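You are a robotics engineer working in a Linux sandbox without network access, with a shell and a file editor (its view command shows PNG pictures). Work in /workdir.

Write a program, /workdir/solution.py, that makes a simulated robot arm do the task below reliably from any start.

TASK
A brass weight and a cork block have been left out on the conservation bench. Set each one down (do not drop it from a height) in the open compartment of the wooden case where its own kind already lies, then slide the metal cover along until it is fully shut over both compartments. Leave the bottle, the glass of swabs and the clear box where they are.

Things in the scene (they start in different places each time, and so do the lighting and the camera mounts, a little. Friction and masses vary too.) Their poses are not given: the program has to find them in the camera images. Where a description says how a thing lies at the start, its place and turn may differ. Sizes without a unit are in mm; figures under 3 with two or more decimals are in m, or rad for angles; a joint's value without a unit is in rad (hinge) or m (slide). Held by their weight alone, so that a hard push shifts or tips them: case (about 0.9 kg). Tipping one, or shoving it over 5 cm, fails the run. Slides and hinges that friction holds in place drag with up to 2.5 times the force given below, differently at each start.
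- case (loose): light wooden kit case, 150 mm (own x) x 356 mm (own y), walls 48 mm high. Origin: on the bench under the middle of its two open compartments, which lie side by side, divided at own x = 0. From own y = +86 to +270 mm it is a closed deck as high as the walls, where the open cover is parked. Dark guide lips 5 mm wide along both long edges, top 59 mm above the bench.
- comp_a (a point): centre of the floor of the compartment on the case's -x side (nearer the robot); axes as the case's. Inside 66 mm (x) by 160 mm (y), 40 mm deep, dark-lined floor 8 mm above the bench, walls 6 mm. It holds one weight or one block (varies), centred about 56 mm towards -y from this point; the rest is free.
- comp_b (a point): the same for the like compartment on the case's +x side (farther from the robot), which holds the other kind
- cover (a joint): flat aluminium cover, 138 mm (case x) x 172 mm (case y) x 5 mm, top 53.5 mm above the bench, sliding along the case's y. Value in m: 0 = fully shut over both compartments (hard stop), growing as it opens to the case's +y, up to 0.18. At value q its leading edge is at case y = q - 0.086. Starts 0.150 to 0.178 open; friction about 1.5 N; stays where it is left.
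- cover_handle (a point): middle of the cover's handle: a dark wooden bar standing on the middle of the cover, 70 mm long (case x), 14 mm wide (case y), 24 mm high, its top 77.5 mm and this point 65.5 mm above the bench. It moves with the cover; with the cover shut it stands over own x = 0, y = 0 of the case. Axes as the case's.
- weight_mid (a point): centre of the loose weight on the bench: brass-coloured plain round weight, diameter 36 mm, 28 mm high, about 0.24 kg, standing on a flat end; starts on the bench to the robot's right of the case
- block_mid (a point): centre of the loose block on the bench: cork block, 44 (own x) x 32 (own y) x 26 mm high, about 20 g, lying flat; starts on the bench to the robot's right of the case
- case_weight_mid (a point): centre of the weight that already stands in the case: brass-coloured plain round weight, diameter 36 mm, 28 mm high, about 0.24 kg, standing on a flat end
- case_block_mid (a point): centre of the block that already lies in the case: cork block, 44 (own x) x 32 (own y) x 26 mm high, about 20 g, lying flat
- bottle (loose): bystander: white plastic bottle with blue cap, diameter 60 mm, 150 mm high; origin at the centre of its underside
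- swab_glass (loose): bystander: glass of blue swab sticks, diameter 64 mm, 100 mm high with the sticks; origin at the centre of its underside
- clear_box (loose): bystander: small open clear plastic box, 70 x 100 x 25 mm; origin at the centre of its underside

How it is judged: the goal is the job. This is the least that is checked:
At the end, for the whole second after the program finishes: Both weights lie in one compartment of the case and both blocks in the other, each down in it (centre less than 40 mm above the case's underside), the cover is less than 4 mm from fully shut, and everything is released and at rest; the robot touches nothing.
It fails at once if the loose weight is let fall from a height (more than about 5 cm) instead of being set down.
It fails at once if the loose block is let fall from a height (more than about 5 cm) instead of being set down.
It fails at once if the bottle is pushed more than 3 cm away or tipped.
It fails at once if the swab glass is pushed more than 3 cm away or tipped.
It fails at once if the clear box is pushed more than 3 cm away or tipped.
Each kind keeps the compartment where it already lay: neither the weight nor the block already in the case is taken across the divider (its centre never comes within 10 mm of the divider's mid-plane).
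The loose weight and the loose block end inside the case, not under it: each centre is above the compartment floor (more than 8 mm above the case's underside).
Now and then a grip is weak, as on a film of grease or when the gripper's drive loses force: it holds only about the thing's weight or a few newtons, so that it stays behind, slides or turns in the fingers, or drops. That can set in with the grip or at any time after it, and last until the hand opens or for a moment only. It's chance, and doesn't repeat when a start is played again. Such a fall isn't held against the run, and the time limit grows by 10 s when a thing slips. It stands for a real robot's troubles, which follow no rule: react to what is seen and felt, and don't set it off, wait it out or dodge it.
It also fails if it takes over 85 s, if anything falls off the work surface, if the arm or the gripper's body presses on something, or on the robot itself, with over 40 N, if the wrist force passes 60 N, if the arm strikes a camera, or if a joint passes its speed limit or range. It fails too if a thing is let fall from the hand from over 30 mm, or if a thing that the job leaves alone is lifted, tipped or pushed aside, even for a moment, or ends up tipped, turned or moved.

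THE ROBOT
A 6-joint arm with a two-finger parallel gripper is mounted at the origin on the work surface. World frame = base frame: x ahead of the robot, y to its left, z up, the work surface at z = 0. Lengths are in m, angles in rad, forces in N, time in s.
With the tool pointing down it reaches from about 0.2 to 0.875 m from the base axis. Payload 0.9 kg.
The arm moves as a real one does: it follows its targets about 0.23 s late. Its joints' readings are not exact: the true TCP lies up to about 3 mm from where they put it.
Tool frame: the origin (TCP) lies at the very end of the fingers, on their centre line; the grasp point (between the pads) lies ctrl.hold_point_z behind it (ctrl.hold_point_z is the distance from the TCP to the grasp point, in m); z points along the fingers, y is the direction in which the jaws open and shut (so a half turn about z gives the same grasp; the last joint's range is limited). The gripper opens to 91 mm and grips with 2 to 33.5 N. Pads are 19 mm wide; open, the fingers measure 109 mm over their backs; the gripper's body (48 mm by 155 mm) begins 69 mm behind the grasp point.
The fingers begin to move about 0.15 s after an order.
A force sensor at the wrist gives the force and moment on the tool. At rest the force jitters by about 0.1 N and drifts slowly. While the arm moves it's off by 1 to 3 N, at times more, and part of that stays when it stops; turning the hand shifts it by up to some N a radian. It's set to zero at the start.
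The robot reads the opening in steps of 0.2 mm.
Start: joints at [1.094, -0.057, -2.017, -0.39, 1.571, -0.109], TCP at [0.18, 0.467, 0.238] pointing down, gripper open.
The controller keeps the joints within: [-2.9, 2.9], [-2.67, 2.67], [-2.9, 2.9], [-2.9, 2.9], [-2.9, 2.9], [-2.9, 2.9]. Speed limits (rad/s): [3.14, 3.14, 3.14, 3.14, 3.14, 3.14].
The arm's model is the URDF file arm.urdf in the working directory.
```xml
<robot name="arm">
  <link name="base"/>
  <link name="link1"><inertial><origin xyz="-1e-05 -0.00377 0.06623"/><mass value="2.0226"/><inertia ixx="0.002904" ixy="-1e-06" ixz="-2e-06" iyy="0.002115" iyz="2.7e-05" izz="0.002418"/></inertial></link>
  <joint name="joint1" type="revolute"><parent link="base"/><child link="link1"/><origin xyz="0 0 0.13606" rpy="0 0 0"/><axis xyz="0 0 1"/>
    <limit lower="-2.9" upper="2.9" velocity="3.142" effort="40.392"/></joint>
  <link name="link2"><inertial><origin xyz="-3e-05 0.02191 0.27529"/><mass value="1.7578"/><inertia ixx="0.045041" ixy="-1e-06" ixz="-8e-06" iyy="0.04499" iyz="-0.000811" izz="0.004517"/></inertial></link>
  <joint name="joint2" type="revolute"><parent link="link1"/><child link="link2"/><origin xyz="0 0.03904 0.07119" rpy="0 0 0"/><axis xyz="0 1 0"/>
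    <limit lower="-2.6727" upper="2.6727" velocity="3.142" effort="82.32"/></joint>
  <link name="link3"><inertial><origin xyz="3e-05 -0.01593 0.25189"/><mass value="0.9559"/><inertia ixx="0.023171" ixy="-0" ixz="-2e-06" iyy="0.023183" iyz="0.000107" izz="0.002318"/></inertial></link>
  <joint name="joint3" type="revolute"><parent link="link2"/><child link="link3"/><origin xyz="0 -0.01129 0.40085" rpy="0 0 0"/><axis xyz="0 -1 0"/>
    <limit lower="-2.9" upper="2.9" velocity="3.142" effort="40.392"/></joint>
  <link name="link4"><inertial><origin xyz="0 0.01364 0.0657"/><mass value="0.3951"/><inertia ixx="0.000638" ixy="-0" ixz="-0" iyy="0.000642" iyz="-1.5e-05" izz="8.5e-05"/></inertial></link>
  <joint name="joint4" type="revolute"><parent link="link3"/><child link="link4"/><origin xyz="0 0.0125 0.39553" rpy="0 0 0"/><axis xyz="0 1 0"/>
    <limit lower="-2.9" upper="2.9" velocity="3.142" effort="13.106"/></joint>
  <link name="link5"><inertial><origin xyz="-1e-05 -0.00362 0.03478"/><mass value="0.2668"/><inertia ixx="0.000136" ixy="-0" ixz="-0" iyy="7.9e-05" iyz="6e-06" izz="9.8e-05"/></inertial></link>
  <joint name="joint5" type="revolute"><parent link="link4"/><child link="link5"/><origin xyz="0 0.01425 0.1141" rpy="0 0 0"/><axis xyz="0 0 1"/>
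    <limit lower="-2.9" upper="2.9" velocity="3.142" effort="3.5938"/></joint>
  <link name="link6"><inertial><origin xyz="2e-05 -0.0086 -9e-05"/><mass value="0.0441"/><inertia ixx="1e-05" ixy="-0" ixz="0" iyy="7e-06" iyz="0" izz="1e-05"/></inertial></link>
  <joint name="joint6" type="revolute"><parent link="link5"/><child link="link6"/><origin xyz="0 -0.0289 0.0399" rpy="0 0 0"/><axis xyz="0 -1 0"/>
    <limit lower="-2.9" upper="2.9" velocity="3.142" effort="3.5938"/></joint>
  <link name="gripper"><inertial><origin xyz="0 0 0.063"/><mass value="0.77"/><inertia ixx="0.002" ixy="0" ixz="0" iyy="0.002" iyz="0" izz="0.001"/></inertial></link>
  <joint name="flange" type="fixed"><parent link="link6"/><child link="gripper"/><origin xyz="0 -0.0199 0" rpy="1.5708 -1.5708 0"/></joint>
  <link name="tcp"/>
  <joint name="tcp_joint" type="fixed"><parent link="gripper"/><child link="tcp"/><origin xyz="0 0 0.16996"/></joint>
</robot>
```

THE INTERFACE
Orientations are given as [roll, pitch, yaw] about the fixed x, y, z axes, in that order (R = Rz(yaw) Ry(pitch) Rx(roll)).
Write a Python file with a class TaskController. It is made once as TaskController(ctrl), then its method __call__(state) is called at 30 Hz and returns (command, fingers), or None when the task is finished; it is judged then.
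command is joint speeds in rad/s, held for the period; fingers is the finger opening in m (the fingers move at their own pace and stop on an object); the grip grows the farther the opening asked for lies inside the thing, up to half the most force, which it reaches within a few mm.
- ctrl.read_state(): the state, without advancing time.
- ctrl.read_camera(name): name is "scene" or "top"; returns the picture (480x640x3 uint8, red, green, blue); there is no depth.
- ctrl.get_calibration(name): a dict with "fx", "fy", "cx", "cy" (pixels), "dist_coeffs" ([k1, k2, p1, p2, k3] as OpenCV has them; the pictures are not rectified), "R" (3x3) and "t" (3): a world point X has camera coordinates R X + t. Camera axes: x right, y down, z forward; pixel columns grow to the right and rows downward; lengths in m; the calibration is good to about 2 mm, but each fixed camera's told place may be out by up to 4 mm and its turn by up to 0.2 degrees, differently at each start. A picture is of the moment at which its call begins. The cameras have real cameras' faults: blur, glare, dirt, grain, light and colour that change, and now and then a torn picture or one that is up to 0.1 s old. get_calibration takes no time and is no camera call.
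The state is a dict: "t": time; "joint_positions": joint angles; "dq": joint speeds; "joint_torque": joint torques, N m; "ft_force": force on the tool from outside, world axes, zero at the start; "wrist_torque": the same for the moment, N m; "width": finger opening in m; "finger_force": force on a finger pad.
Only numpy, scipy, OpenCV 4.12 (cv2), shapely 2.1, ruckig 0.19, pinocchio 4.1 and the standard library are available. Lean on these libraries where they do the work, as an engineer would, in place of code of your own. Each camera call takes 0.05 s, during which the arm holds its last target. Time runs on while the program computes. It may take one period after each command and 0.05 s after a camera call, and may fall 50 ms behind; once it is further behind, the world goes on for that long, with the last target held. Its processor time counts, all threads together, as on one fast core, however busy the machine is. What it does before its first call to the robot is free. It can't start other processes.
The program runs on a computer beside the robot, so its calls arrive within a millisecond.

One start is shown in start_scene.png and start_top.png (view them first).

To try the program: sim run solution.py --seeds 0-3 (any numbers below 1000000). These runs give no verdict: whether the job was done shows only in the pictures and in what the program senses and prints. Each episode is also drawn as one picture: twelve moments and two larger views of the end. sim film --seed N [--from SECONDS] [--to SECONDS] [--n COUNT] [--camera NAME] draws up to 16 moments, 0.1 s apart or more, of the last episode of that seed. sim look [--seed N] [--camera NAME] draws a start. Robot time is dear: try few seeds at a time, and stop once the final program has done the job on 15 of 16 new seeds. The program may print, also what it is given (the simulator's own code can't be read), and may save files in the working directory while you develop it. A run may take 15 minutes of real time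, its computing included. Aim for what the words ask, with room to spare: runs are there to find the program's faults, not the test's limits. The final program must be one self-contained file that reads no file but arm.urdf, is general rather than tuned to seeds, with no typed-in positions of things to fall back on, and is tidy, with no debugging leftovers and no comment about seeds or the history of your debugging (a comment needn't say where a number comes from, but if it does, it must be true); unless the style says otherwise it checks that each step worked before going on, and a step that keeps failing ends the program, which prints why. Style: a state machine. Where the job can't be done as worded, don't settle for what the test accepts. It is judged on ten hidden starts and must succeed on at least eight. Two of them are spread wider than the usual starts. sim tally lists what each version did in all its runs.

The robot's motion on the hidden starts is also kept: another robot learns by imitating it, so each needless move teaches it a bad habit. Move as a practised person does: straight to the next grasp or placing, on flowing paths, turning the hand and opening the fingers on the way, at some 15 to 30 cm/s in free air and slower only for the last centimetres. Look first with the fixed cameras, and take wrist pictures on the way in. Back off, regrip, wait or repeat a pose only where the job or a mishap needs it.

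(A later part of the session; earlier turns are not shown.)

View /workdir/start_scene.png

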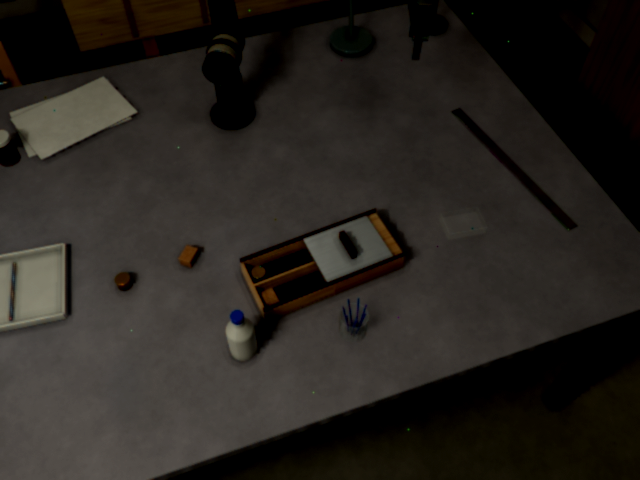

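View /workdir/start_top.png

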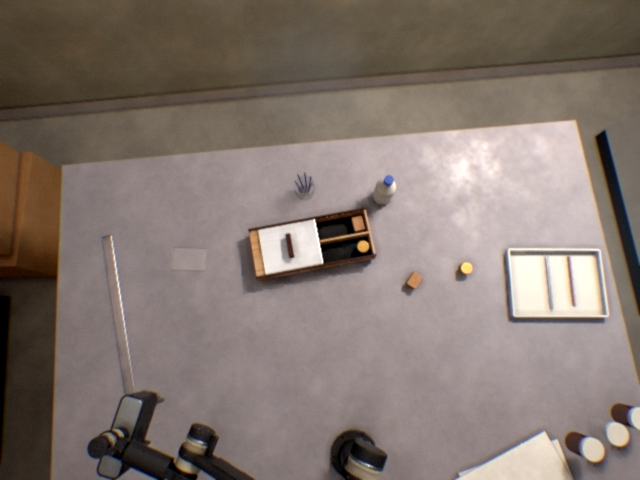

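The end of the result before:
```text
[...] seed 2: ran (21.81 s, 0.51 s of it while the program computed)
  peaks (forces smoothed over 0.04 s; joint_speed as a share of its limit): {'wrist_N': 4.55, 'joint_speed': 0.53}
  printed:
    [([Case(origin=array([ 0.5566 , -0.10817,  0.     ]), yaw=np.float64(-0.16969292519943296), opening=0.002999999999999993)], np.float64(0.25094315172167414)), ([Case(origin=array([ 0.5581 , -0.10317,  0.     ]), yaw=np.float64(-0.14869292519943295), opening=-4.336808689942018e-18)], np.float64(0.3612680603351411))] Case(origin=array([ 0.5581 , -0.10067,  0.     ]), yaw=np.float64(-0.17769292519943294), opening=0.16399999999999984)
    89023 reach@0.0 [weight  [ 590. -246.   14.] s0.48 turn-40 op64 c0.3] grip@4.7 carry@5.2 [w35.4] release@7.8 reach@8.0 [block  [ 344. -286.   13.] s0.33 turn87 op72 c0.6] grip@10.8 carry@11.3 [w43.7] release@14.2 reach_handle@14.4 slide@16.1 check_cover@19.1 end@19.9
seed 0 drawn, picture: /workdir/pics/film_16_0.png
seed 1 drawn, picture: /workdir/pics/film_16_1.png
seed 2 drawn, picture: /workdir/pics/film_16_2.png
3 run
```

View /workdir/pics/film_16_0.png

```bash
cd /workdir; cat > pl.py <<'E'
import pickle,sys,numpy as np
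np.set_printoptions(precision=1,suppress=True,linewidth=200)
def rz(y): c,s=np.cos(y),np.sin(y); return np.array([[c,-s,0],[s,c,0],[0,0,1]])
L=pickle.load(open(f'log/{sys.argv[1]}.pkl','rb'))
a,b,k=float(sys.argv[2]),float(sys.argv[3]),int(sys.argv[4])
for r in [r for r in L['rows'] if a<=r['t']<=b][::k]:
    o,y,q=r['case'];R=rz(y)
    print(f"{r['t']:.2f} {r['name'][:8]:8}",(r['pose'][:3]-o)@R*1e3,(r['target'][:3]-o)@R*1e3,r['ft_force']@R,f"w{r['width']*1e3:.1f} ff{r['finger_force']:.1f}")
E
python3 pl.py 52127 4.5 6.3 2; echo; python3 pl.py 52127 12.9 14.2 2; echo; python3 pl.py 52127 21 24.7 2; echo;python3 pl.py 79525 17 20.3 2;echo; python3 pl.py 89023 16 19.4 2
```

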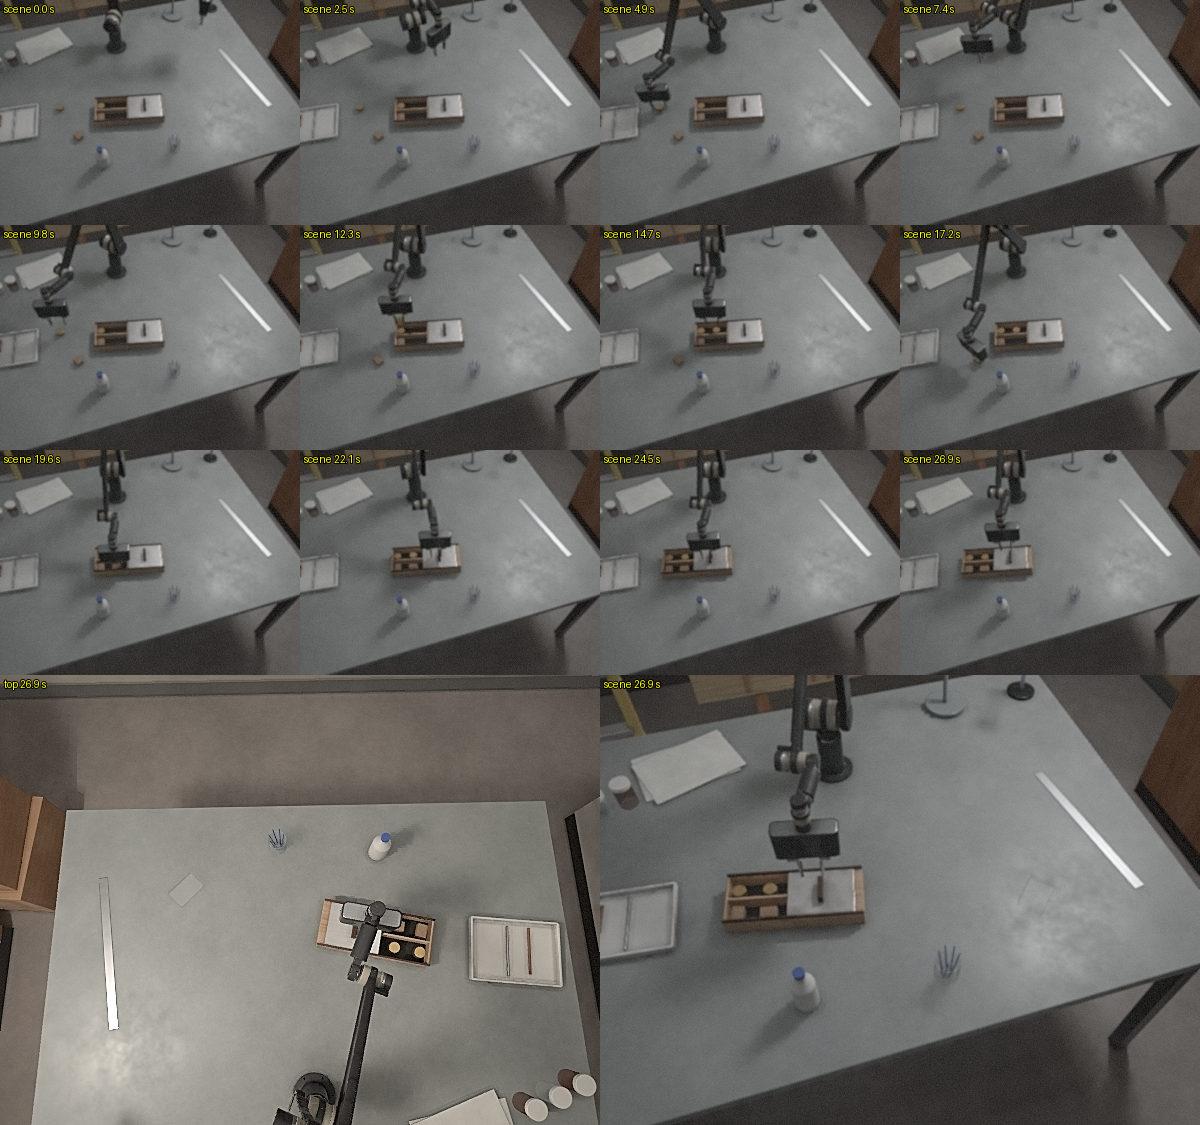

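```text
4.52 reach    [ -52.8 -281.1   50.7] [ -50.5 -280.4   15.5] [ 7.3 -5.9 -0.6] w64.1 ff0.0
4.58 reach    [ -51.7 -282.4   41.8] [ -50.5 -280.4   11.9] [ 7.7 -6.1 -0.3] w64.1 ff0.0
4.65 reach    [ -51.1 -282.9   33.4] [ -50.5 -280.4    9.2] [ 7.8 -6.  -0.7] w64.1 ff0.0
4.72 reach    [ -50.7 -282.8   26.2] [ -50.5 -280.4    6.7] [ 7.3 -6.2 -0. ] w64.1 ff0.0
4.78 reach    [ -50.3 -282.3   20.5] [ -50.5 -280.4    5.2] [ 7.  -6.4 -0.5] w64.1 ff0.0
4.85 reach    [ -50.2 -282.2   16. ] [ -50.5 -280.4    5. ] [ 7.6 -6.4 -0.5] w64.1 ff0.0
4.92 grip     [ -50.2 -282.2   12.6] [ -50.5 -280.4    5. ] [ 7.6 -5.6 -0.1] w64.1 ff0.0
4.98 grip     [ -50.3 -282.2   10.2] [ -50.5 -280.4    5. ] [ 7.5 -6.  -0.3] w64.1 ff0.0
5.05 grip     [ -50.2 -282.1    8.7] [ -50.5 -280.4    5. ] [ 7.2 -6.1 -0.1] w63.4 ff0.0
5.12 grip     [ -50.1 -281.9    7.9] [ -50.5 -280.4    5. ] [ 7.  -6.1 -0.1] w57.0 ff0.0
5.18 grip     [ -50.  -281.7    7.4] [ -50.5 -280.4    5. ] [ 7.2 -6.3 -0.1] w47.8 ff0.0
5.25 grip     [ -49.9 -281.6    7.2] [ -50.5 -280.4    5. ] [ 7.2 -6.6  0.1] w38.1 ff0.1
5.32 grip     [ -50.2 -282.1    7.2] [ -50.5 -280.4    5. ] [ 6.7 -5.8  1.4] w35.6 ff16.8
5.38 carry    [ -50.2 -282.2    7.2] [ -50.5 -280.4    5.3] [ 6.9 -5.5  1.8] w35.6 ff16.8
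5.45 carry    [ -50.2 -282.2    7.2] [ -50.5 -280.4    7.3] [ 6.8 -5.8  2. ] w35.6 ff16.8
5.52 carry    [ -50.2 -282.1    7.1] [ -50.5 -280.4   12.5] [ 7.1 -6.4  0.6] w35.6 ff10.2
5.58 carry    [ -50.2 -281.9    7. ] [ -50.5 -280.4   21.4] [ 7.4 -6.7  0.6] w35.6 ff9.8
5.65 carry    [ -50.8 -281.1    7.8] [ -50.5 -280.3   33.9] [ 6.8 -5.9 -1.1] w35.4 ff9.7
5.72 carry    [ -51.2 -280.7   11.4] [ -50.4 -279.1   49.7] [ 8.1 -6.9 -1.4] w35.4 ff9.8
5.78 carry    [ -51.7 -280.2   18. ] [ -50.2 -274.8   67.3] [ 7.7 -6.8 -1.3] w35.4 ff9.7
5.85 carry    [ -51.7 -279.8   27.9] [ -49.8 -266.5   82.4] [ 7.3 -5.9 -1. ] w30.6 ff0.0
5.92 carry    [ -51.1 -278.7   41.2] [ -49.5 -260.1   92.2] [ 8.1 -6.9  0.1] w18.9 ff0.0
5.98 carry    [ -50.4 -275.7   55.7] [ -49.4 -257.4   96.4] [ 7.7 -5.4  0.7] w16.0 ff0.0
6.05 look_aga [ -49.7 -271.    69.4] [ -49.4 -257.4   96.5] [ 7.3 -5.9  0.5] w15.2 ff0.0
6.12 look_aga [ -49.  -266.1   80.3] [ -49.4 -257.4   97.4] [ 7.  -5.8  0.5] w15.0 ff0.0
6.18 look_aga [ -47.5 -260.6   87.5] [ -49.6 -257.3  100.9] [ 8.9 -3.7  1.1] w15.0 ff0.0
6.25 look_aga [ -48.  -258.7   92. ] [ -50.3 -256.8  107.9] [ 6.9 -6.   0.1] w15.0 ff0.0

12.90 carry    [-35.2  21.2  46.4] [-36.   20.1  21.4] [ 7.1 -5.8 -3. ] w35.4 ff16.7
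12.97 carry    [-35.3  21.6  38.6] [-36.   20.1  18.7] [ 7.8 -6.  -1.9] w35.4 ff16.7
13.03 carry    [-35.4  21.7  32.6] [-36.   20.1  16. ] [ 7.5 -5.9 -2.4] w35.4 ff16.7
13.10 carry    [-35.2  21.4  27.9] [-36.   20.1  13.6] [ 7.4 -5.2 -2.9] w35.4 ff16.7
13.17 carry    [-35.1  21.1  24.1] [-36.   20.1  12.2] [ 6.9 -5.8 -2. ] w35.4 ff16.7
13.23 carry    [-35.   20.9  20.8] [-36.   20.1  12. ] [ 7.4 -5.9 -2.7] w35.4 ff16.7
13.30 carry    [-35.   20.7  18.1] [-36.   20.1  12. ] [ 7.6 -6.3 -3.1] w35.4 ff16.7
13.37 carry    [-35.   20.6  16.2] [-36.   20.1  12. ] [ 7.  -5.8 -2.5] w35.4 ff16.7
13.43 carry    [-34.8  20.4  15.2] [-36.   20.1  12. ] [ 5.7 -5.4  0.4] w35.4 ff16.8
13.50 carry    [-34.3  20.3  15.2] [-36.   20.1  12. ] [ 5.8 -5.6  2.4] w35.4 ff16.8
13.57 carry    [-34.1  20.2  15.2] [-36.   20.1  12. ] [ 5.4 -5.2  3.7] w35.4 ff16.8
13.63 carry    [-34.   20.2  15.1] [-36.   20.1  12. ] [ 6.1 -5.1  4.1] w35.4 ff16.8
13.70 release  [-34.   20.2  14.9] [-36.   20.1  12. ] [ 6.9 -4.9  4.1] w35.4 ff16.8
13.77 release  [-34.   20.2  14.7] [-36.   20.1  12. ] [ 7.2 -4.6  4.3] w35.4 ff16.8
13.83 release  [-34.2  20.   14.4] [-36.   20.1  12. ] [ 7.2 -5.9  0.8] w36.0 ff0.0
13.90 reach    [-34.9  18.9  13.5] [-36.   20.1  12.3] [ 6.8 -5.7  0.4] w41.8 ff0.0
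13.97 reach    [-34.9  18.3  13.3] [-36.   20.1  14.3] [ 6.5 -5.8  0.5] w44.5 ff0.0
14.03 reach    [-35.   18.   13.3] [-36.   20.1  19.5] [ 6.8 -5.4  0.3] w45.1 ff0.0
14.10 reach    [-35.5  17.6  13.1] [-36.   20.1  28.4] [ 6.7 -5.6  0.2] w45.3 ff0.0
14.17 reach    [-35.9  17.7  14.7] [-36.   20.1  40.9] [ 7.1 -5.5  0.1] w45.3 ff0.0

21.00 reach_ha [  5.7 156.9  99.4] [ -0.  171.5  71.7] [ 6.6 -5.6  0.6] w44.1 ff0.0
21.07 reach_ha [  4.  163.2  93.9] [ -0.  171.5  66.4] [ 7.7 -5.8  0.7] w44.1 ff0.0
21.13 reach_ha [  2.8 166.7  86.9] [ -0.  171.5  63.7] [ 7.4 -4.9  0.2] w44.1 ff0.0
21.20 reach_ha [  1.9 168.6  79.9] [ -0.  171.5  62.6] [ 7.4 -5.8  0.6] w44.1 ff0.0
21.27 reach_ha [  1.3 169.6  74.1] [ -0.  171.5  62.5] [ 7.7 -5.4 -0.1] w44.1 ff0.0
21.33 slide    [  1.1 170.2  70. ] [ -0.  171.2  62.5] [ 7.6 -5.5 -0. ] w44.1 ff0.0
21.40 slide    [  1.  170.5  67.4] [ -0.  169.3  62.5] [ 7.5 -5.2 -0. ] w44.1 ff0.0
21.47 slide    [  1.1 170.7  66. ] [ -0.  165.2  62.5] [ 7.1 -5.7 -0.4] w44.1 ff0.0
21.53 slide    [  1.  170.6  65.2] [ -0.  160.6  62.5] [ 6.9 -4.9 -0.1] w44.1 ff0.0
21.60 slide    [  1.  169.3  64.8] [ -0.  155.9  62.5] [ 7.6 -5.3 -0. ] w44.1 ff0.0
21.67 slide    [  0.9 166.7  64.2] [ -0.  151.1  62.5] [ 7.4 -5.  -0.5] w44.1 ff0.0
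21.73 slide    [  0.6 163.2  63.3] [ -0.  144.8  62.5] [ 7.4 -5.1 -0.2] w44.1 ff0.0
21.80 slide    [  0.6 159.   63.1] [ -0.  135.4  62.5] [ 7.5 -5.2  0.1] w44.1 ff0.0
21.87 slide    [  0.7 154.   63.2] [  0.  124.3  62.5] [ 7.5 -5.5  1. ] w44.1 ff0.0
21.93 slide    [  0.3 149.7  63.1] [ -0.  113.   62.5] [ 7.4 -1.5  0.1] w44.1 ff1.8
22.00 slide    [  0.2 142.   63.1] [ -0.  101.6  62.5] [ 6.8 -1.5 -0.9] w44.1 ff1.8
22.07 slide    [  0.2 132.4  63.2] [-0.  90.3 62.5] [ 7.9 -2.1 -0.8] w44.1 ff1.7
22.13 slide    [  0.3 121.7  63.2] [ 0.  79.  62.5] [ 7.3 -2.6 -2.3] w44.1 ff1.7
22.20 slide    [  0.5 110.4  63.2] [-0.  67.6 62.5] [ 6.9 -2.7 -2.9] w44.1 ff1.3
22.27 slide    [ 0.5 98.9 63.2] [-0.  56.3 62.5] [ 7.3 -2.9 -1.6] w44.1 ff1.3
22.33 slide    [ 0.6 87.6 63.2] [ 0.  45.  62.5] [ 8.1 -2.2 -1.8] w44.1 ff1.3
22.40 slide    [ 0.6 76.3 63.2] [-0.  33.6 62.5] [ 6.7 -2.6 -2.2] w44.1 ff1.3
22.47 slide    [ 0.6 65.  63.2] [-0.  22.3 62.5] [ 6.4 -2.8 -2.3] w44.1 ff1.3
22.53 slide    [ 0.5 53.7 63.2] [ 0.  11.8 62.5] [ 7.1 -2.9 -1.9] w44.1 ff1.3
22.60 slide    [ 0.5 42.3 63.2] [ 0.   4.1 62.5] [ 6.1 -3.  -1.4] w44.1 ff1.3
22.67 slide    [ 0.5 31.2 63.2] [-0.  -0.2 62.5] [ 7.4 -3.5 -1.8] w44.1 ff1.2
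22.73 slide    [ 0.5 20.8 63.3] [-0.  -2.1 62.5] [ 6.8 -3.9 -1. ] w44.1 ff1.1
22.80 slide    [ 0.5 12.2 63.4] [-0.  -3.4 62.5] [ 7.2 -3.7 -2. ] w44.1 ff0.9
22.87 slide    [ 0.3  6.1 63.4] [-0.  -4.8 62.5] [ 7.8 -2.9 -1.9] w44.1 ff1.0
22.93 slide    [ 0.2  1.9 63.4] [ 0.  -6.1 62.5] [ 6.7 -3.1 -1.8] w44.1 ff1.1
23.00 slide    [ 0.1 -0.8 63.4] [ 0.  -7.4 62.5] [ 7.1 -4.  -1.6] w44.1 ff1.2
23.07 slide    [-0.  -2.8 63.4] [ 0.  -8.8 62.5] [ 7.  -3.7 -1.5] w44.1 ff1.3
23.13 slide    [-0.1 -4.5 63.4] [ -0.  -10.1  62.5] [ 7.6 -3.1 -2. ] w44.1 ff1.3
23.20 slide    [-0.2 -6.  63.4] [  0.  -11.4  62.5] [ 6.5 -2.9 -2.6] w44.1 ff1.3
23.27 slide    [-0.1 -7.5 63.5] [ -0.  -12.8  62.5] [ 6.7 -3.1 -2.5] w44.1 ff1.3
23.33 slide    [ 0.1 -9.  63.7] [ -0.  -14.1  62.5] [ 7.1 -2.9 -2.4] w44.1 ff1.3
23.40 slide    [  0.3 -10.5  64. ] [ -0.  -15.4  62.5] [ 7.  -3.1 -2.4] w44.1 ff1.3
23.47 slide    [  0.6 -11.9  64.2] [ -0.  -16.8  62.5] [ 7.  -3.4 -2.4] w44.1 ff1.3
23.53 slide    [  0.8 -13.4  64.4] [ -0.  -18.1  62.5] [ 7.1 -2.7 -2.7] w44.1 ff1.3
23.60 slide    [  0.9 -14.8  64.6] [ -0.  -19.4  62.5] [ 7.6 -3.3 -2.6] w44.1 ff1.3
23.67 slide    [  1.  -16.2  64.7] [ -0.  -20.7  62.5] [ 6.5 -3.6 -2.6] w44.1 ff1.3
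23.73 slide    [  1.1 -17.5  64.7] [ -0.  -21.9  62.5] [ 7.1 -3.5 -2.1] w44.1 ff1.3
23.80 slide    [  1.2 -18.9  64.7] [ -0.  -22.7  62.5] [ 7.4 -2.9 -2. ] w44.1 ff1.3
23.87 slide    [  1.3 -20.2  64.7] [ -0.  -23.   62.5] [ 7.  -3.  -1.8] w44.1 ff1.3
23.93 slide    [  1.3 -21.3  64.7] [ -0.  -23.   62.5] [ 7.5 -2.8 -1.8] w44.1 ff1.4
24.00 slide    [  1.3 -22.2  64.7] [ -0.  -23.   62.5] [ 6.9 -3.2 -1.5] w44.1 ff1.4
24.07 slide    [  1.4 -22.7  64.7] [ -0.  -23.   62.5] [ 7.1 -2.8 -1.4] w44.1 ff1.4
24.13 slide    [  1.4 -23.   64.7] [ -0.  -23.   62.5] [ 7.5 -2.7 -1. ] w44.1 ff1.5
24.20 slide    [  1.4 -23.2  64.7] [ -0.  -23.   62.5] [ 7.6 -2.7 -0.5] w44.1 ff1.5
24.27 slide    [  1.4 -23.2  64.7] [  0.9 -20.5  63.9] [ 7.4 -2.6 -0.2] w44.1 ff1.6
24.33 check_co [  1.4 -23.3  64.7] [  1.4 -19.2  64.7] [ 7.7 -2.9 -0.1] w44.1 ff1.5
24.40 check_co [  1.4 -23.2  64.7] [  1.4 -19.2  65.6] [ 7.4 -3.8 -0.5] w44.1 ff1.1
24.47 check_co [  1.4 -23.2  64.7] [  1.4 -19.2  69.1] [ 7.2 -5.1 -0.7] w44.1 ff0.5
24.53 check_co [  1.5 -23.1  65. ] [  1.4 -19.2  76.2] [ 7.3 -6.  -0.1] w44.1 ff0.0
24.60 check_co [  1.7 -22.9  66.5] [  1.4 -19.2  86.8] [ 7.3 -5.5  0.1] w44.1 ff0.0
24.67 check_co [  1.6 -22.6  69.7] [  1.4 -19.2 100.3] [ 6.5 -5.5 -0.5] w44.1 ff0.0

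17.02 slide    [  1.3 153.1  72.6] [ -0.  155.   62.5] [-4.5  0.3  0.2] w44.1 ff0.0
17.09 slide    [  1.2 153.6  69.1] [ -0.  154.1  62.5] [-4.6  0.4 -0.5] w44.1 ff0.0
17.16 slide    [  1.2 153.8  67.1] [ -0.  150.9  62.5] [-4.4  1.   0.2] w44.1 ff0.0
17.23 slide    [  1.2 153.8  66. ] [ -0.  146.4  62.5] [-4.6  1.  -0.4] w44.1 ff0.0
17.29 slide    [  1.1 153.5  65.4] [ -0.  141.7  62.5] [-4.5  0.6 -0. ] w44.1 ff0.0
17.36 slide    [  1.1 151.7  65.1] [ -0.  137.1  62.5] [-4.2  0.3 -0.7] w44.1 ff0.0
17.43 slide    [  1.1 148.6  64.8] [ -0.  131.8  62.5] [-4.8  0.5 -0.4] w44.1 ff0.0
17.49 slide    [  1.  144.7  64.5] [  0.  123.9  62.5] [-4.2  0.3 -0.1] w44.1 ff0.0
17.56 slide    [  0.9 140.1  64.1] [  0.  113.4  62.5] [-4.5  1.3 -0.4] w44.1 ff0.0
17.62 slide    [  0.9 135.5  63.8] [ -0.  102.   62.5] [-5.8  4.5  1.1] w44.1 ff1.9
17.69 slide    [  1.1 130.2  63.7] [-0.  90.7 62.5] [-4.5  5.4  1.3] w44.1 ff1.8
17.76 slide    [  1.2 121.7  63.7] [ 0.  79.4 62.5] [-4.8  4.7  1.6] w44.1 ff1.8
17.82 slide    [  1.3 111.4  63.8] [-0.  68.  62.5] [-4.1  4.7  1. ] w44.1 ff1.8
17.89 slide    [  1.2 100.2  63.8] [ 0.  56.7 62.5] [-3.7  4.7  1.6] w44.1 ff1.7
17.96 slide    [ 1.1 88.7 63.8] [ 0.  45.4 62.5] [-4.   4.2  0.4] w44.1 ff1.7
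18.02 slide    [ 0.8 77.1 63.8] [-0.  34.  62.5] [-4.1  4.1  1. ] w44.1 ff1.6
18.09 slide    [ 0.3 65.5 63.9] [-0.  22.7 62.5] [-3.4  2.9 -0.1] w44.1 ff1.6
18.16 slide    [-0.1 53.6 63.9] [ 0.  12.1 62.5] [-4.6  3.1 -0.4] w44.1 ff1.3
18.23 slide    [-0.1 42.  63.9] [ 0.   4.2 62.5] [-5.1  2.8 -0.3] w44.1 ff1.2
18.29 slide    [-0.  30.7 63.9] [ 0.  -0.2 62.5] [-4.2  2.6 -1.7] w44.1 ff1.1
18.36 slide    [ 0.1 20.2 63.9] [-0.  -2.1 62.5] [-4.5  2.1 -1.1] w44.1 ff1.0
18.43 slide    [ 0.2 11.5 63.9] [ 0.  -3.4 62.5] [-4.7  1.9 -1.3] w44.1 ff0.8
18.49 slide    [ 0.2  5.2 63.9] [ 0.  -4.8 62.5] [-5.1  2.3 -1.1] w44.1 ff0.9
18.56 slide    [ 0.2  1.1 63.9] [ 0.  -6.1 62.5] [-4.9  1.8 -1.7] w44.1 ff0.9
18.62 slide    [ 0.3 -1.  63.9] [ 0.  -7.4 62.5] [-5.   2.9 -1.6] w44.1 ff1.4
18.69 slide    [ 0.4 -2.6 63.9] [ 0.  -8.8 62.5] [-4.4  3.2 -1.4] w44.1 ff1.5
18.76 slide    [ 0.5 -4.1 63.9] [ -0.  -10.1  62.5] [-4.6  3.  -1.7] w44.1 ff1.5
18.82 slide    [ 0.6 -5.6 63.9] [ -0.  -11.4  62.5] [-4.5  3.2 -1.8] w44.1 ff1.5
18.89 slide    [ 0.6 -7.1 63.9] [  0.  -12.8  62.5] [-5.   3.1 -1.7] w44.1 ff1.4
18.96 slide    [ 0.6 -8.7 63.9] [ -0.  -14.1  62.5] [-4.4  2.8 -2.3] w44.1 ff1.4
19.02 slide    [  0.6 -10.2  63.9] [  0.  -15.4  62.5] [-4.9  3.1 -2.2] w44.1 ff1.4
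19.09 slide    [  0.6 -11.7  63.9] [ -0.  -16.8  62.5] [-4.6  2.9 -2.7] w44.1 ff1.4
19.16 slide    [  0.6 -13.2  63.9] [  0.  -18.1  62.5] [-5.2  2.9 -2.7] w44.1 ff1.4
19.23 slide    [  0.5 -14.7  63.9] [  0.  -19.4  62.5] [-4.4  3.  -2.6] w44.1 ff1.4
19.29 slide    [  0.6 -16.1  64. ] [  0.  -20.8  62.5] [-4.2  3.2 -3. ] w44.1 ff1.4
19.36 slide    [  0.7 -17.5  64.2] [ -0.  -22.   62.5] [-4.3  3.3 -2.8] w44.1 ff1.4
19.43 slide    [  0.7 -18.9  64.2] [ -0.  -22.7  62.5] [-4.3  3.1 -2.5] w44.1 ff1.4
19.49 slide    [  0.7 -20.3  64.3] [ -0.  -23.   62.5] [-4.6  2.9 -2.3] w44.1 ff1.4
19.56 slide    [  0.8 -21.5  64.4] [ -0.  -23.   62.5] [-4.6  2.9 -2.6] w44.1 ff1.4
19.62 slide    [  0.8 -22.4  64.4] [ -0.  -23.   62.5] [-4.9  3.  -2.5] w44.1 ff1.3
19.69 slide    [  0.8 -23.   64.4] [ -0.  -23.   62.5] [-5.2  3.  -2.1] w44.1 ff1.4
19.76 slide    [  0.8 -23.3  64.4] [ -0.  -23.   62.5] [-4.9  3.2 -2.5] w44.1 ff1.4
19.82 slide    [  0.8 -23.4  64.4] [ -0.  -23.   62.5] [-5.   3.1 -2.5] w44.1 ff1.4
19.89 slide    [  0.8 -23.5  64.4] [  0.5 -20.6  63.8] [-5.1  3.4 -2.7] w44.1 ff1.4
19.96 check_co [  0.8 -23.5  64.4] [  0.8 -19.4  64.4] [-5.1  3.2 -2.4] w44.1 ff1.4
20.02 check_co [  0.8 -23.5  64.4] [  0.8 -19.4  65.3] [-5.   2.9 -2.6] w44.1 ff1.2
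20.09 check_co [  0.8 -23.4  64.5] [  0.8 -19.4  68.8] [-5.6  2.1 -1.7] w44.1 ff0.8
20.16 check_co [  1.1 -23.4  65.2] [  0.8 -19.4  75.9] [-5.   1.6 -0.9] w44.1 ff0.4
20.23 check_co [  1.5 -23.3  67.1] [  0.8 -19.4  86.6] [-4.6  1.1 -0.2] w44.1 ff0.1
20.29 check_co [  1.6 -23.2  70.6] [  0.8 -19.4 100. ] [-4.4  0.8 -0.8] w44.1 ff0.0

16.00 reach_ha [  0.7 161.4  77.8] [ -0.  164.   62.5] [-1.9 -2.1  0. ] w44.1 ff0.0
16.07 slide    [  1.4 162.4  73.2] [ -0.  164.   62.5] [-1.7 -1.  -0.1] w44.1 ff0.0
16.13 slide    [  1.5 162.9  69.7] [ -0.  163.1  62.5] [-2.2 -1.4 -0.6] w44.1 ff0.0
16.20 slide    [  1.5 163.2  67.5] [ -0.  159.9  62.5] [-1.5 -1.5 -0.1] w44.1 ff0.0
16.27 slide    [  1.4 163.2  66.2] [ -0.  155.4  62.5] [-1.3 -1.7 -0.3] w44.1 ff0.0
16.33 slide    [  1.2 162.7  65.5] [ -0.  150.7  62.5] [-1.5 -0.9  0.1] w44.1 ff0.0
16.40 slide    [  1.1 160.8  64.9] [ -0.  146.1  62.5] [-1.2 -1.3 -0.2] w44.1 ff0.0
16.47 slide    [  0.9 157.7  64. ] [ -0.  140.8  62.5] [-1.5 -1.9 -0. ] w44.1 ff0.0
16.53 slide    [  0.6 153.7  63.2] [ -0.  132.9  62.5] [-1.9 -1.7 -0.2] w44.1 ff0.0
16.60 slide    [  0.6 149.2  63.1] [ -0.  122.4  62.5] [-2.1 -1.5  0.1] w44.1 ff0.0
16.67 slide    [  0.5 145.   63.1] [ -0.  111.1  62.5] [-0.9  3.3 -2.5] w44.1 ff1.9
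16.73 slide    [  0.1 139.   63.1] [-0.  99.7 62.5] [-2.4  2.1 -1.2] w44.1 ff1.9
16.80 slide    [  0.1 130.3  63.1] [-0.  88.4 62.5] [-2.7  2.4 -2. ] w44.1 ff1.9
16.87 slide    [  0.2 119.8  63.2] [ 0.  77.1 62.5] [-2.1  0.9 -1.7] w44.1 ff1.5
16.93 slide    [  0.4 108.3  63.2] [ 0.  65.7 62.5] [-2.   0.5 -1.6] w44.1 ff1.3
17.00 slide    [ 0.5 96.9 63.2] [-0.  54.4 62.5] [-1.   0.7 -3.3] w44.1 ff1.3
17.07 slide    [ 0.6 85.4 63.3] [-0.  43.1 62.5] [-1.5  2.4 -2.9] w44.1 ff1.3
17.13 slide    [ 0.8 74.  63.5] [-0.  31.7 62.5] [-2.4  1.2 -3.4] w44.1 ff1.3
17.20 slide    [ 0.9 62.6 63.7] [ 0.  20.4 62.5] [-2.4  1.1 -3. ] w44.1 ff1.3
17.27 slide    [ 1.1 51.3 63.9] [ 0.  10.2 62.5] [-1.4  1.8 -2.3] w44.1 ff1.3
17.33 slide    [ 1.2 40.  64. ] [-0.   3.1 62.5] [-2.1  2.  -2. ] w44.1 ff1.3
17.40 slide    [ 1.2 29.  64.1] [ 0.  -0.7 62.5] [-1.9  1.2 -2.3] w44.1 ff1.2
17.47 slide    [ 1.3 18.8 64.3] [ 0.  -2.4 62.5] [-1.9  0.  -3.3] w44.1 ff1.0
17.53 slide    [ 1.4 10.7 64.4] [-0.  -3.7 62.5] [-1.5  0.8 -1.5] w44.1 ff1.0
17.60 slide    [ 1.3  5.  64.5] [ 0.  -5.  62.5] [-1.   0.3 -1. ] w44.1 ff1.1
17.67 slide    [ 1.2  1.1 64.5] [-0.  -6.4 62.5] [-2.2  0.7 -1.8] w44.1 ff1.2
17.73 slide    [ 1.1 -1.3 64.4] [ 0.  -7.7 62.5] [-2.   0.9 -1.8] w44.1 ff1.3
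17.80 slide    [ 1.1 -3.2 64.4] [-0.  -9.  62.5] [-2.1  1.1 -1.1] w44.1 ff1.4
17.87 slide    [ 1.1 -4.8 64.4] [ -0.  -10.4  62.5] [-1.9  1.6 -1.2] w44.1 ff1.4
17.93 slide    [ 1.1 -6.3 64.4] [ -0.  -11.7  62.5] [-2.1  1.3 -1.3] w44.1 ff1.4
18.00 slide    [ 1.  -7.7 64.4] [ -0.  -13.   62.5] [-1.7  1.5 -1.2] w44.1 ff1.4
18.07 slide    [ 1.  -9.2 64.4] [ -0.  -14.4  62.5] [-1.6  1.5 -0.7] w44.1 ff1.4
18.13 slide    [  1.  -10.6  64.4] [  0.  -15.7  62.5] [-1.8  1.9 -1.1] w44.1 ff1.4
18.20 slide    [  1.  -12.1  64.4] [ -0.  -17.   62.5] [-1.6  1.6 -0.7] w44.1 ff1.4
18.27 slide    [  0.9 -13.5  64.4] [  0.  -18.4  62.5] [-1.8  1.9 -0.8] w44.1 ff1.4
18.33 slide    [  0.9 -14.9  64.4] [ -0.  -19.7  62.5] [-1.7  1.8 -1.2] w44.1 ff1.4
18.40 slide    [  0.9 -16.3  64.4] [ -0.  -21.   62.5] [-1.8  1.7 -1.2] w44.1 ff1.4
18.47 slide    [  0.8 -17.7  64.4] [ -0.  -22.1  62.5] [-1.9  1.9 -0.7] w44.1 ff1.4
18.53 slide    [  0.8 -19.   64.4] [ -0.  -22.8  62.5] [-1.8  1.8 -1.9] w44.1 ff1.4
18.60 slide    [  0.7 -20.3  64.4] [ -0.  -23.   62.5] [-1.8  1.7 -1.7] w44.1 ff1.4
18.67 slide    [  0.7 -21.4  64.4] [ -0.  -23.   62.5] [-1.3  1.3 -1.2] w44.1 ff1.4
18.73 slide    [  0.7 -22.3  64.4] [ -0.  -23.   62.5] [-1.5  1.6 -1.4] w44.1 ff1.4
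18.80 slide    [  0.6 -22.8  64.4] [ -0.  -23.   62.5] [-1.6  1.7 -1.1] w44.1 ff1.4
18.87 slide    [  0.6 -23.1  64.4] [ -0.  -23.   62.5] [-1.6  1.8 -1.1] w44.1 ff1.4
18.93 slide    [  0.6 -23.2  64.4] [ -0.  -23.   62.5] [-1.5  1.7 -1. ] w44.1 ff1.4
19.00 slide    [  0.6 -23.2  64.4] [  0.4 -20.5  63.8] [-2.2  1.9 -0.6] w44.1 ff1.5
19.07 check_co [  0.6 -23.2  64.4] [  0.6 -19.2  64.5] [-2.5  1.9 -0.1] w44.1 ff1.5
19.13 check_co [  0.6 -23.2  64.4] [  0.6 -19.2  65.3] [-2.3  1.6 -0.8] w44.1 ff1.3
19.20 check_co [  0.6 -23.2  64.5] [  0.6 -19.2  68.8] [-2.3  0.3 -1.1] w44.1 ff0.7
19.27 check_co [  0.8 -23.2  64.8] [  0.6 -19.2  75.9] [-2.  -1.  -0.4] w44.1 ff0.1
19.33 check_co [  1.1 -23.   66.4] [  0.6 -19.2  86.6] [-1.7 -1.4 -0.4] w44.1 ff0.0
19.40 check_co [  1.2 -22.8  69.6] [  0.6 -19.2 100. ] [-1.9 -1.6 -0.7] w44.1 ff0.0
```

View /workdir/pics/film_16_1.png

View /workdir/pics/film_16_2.png

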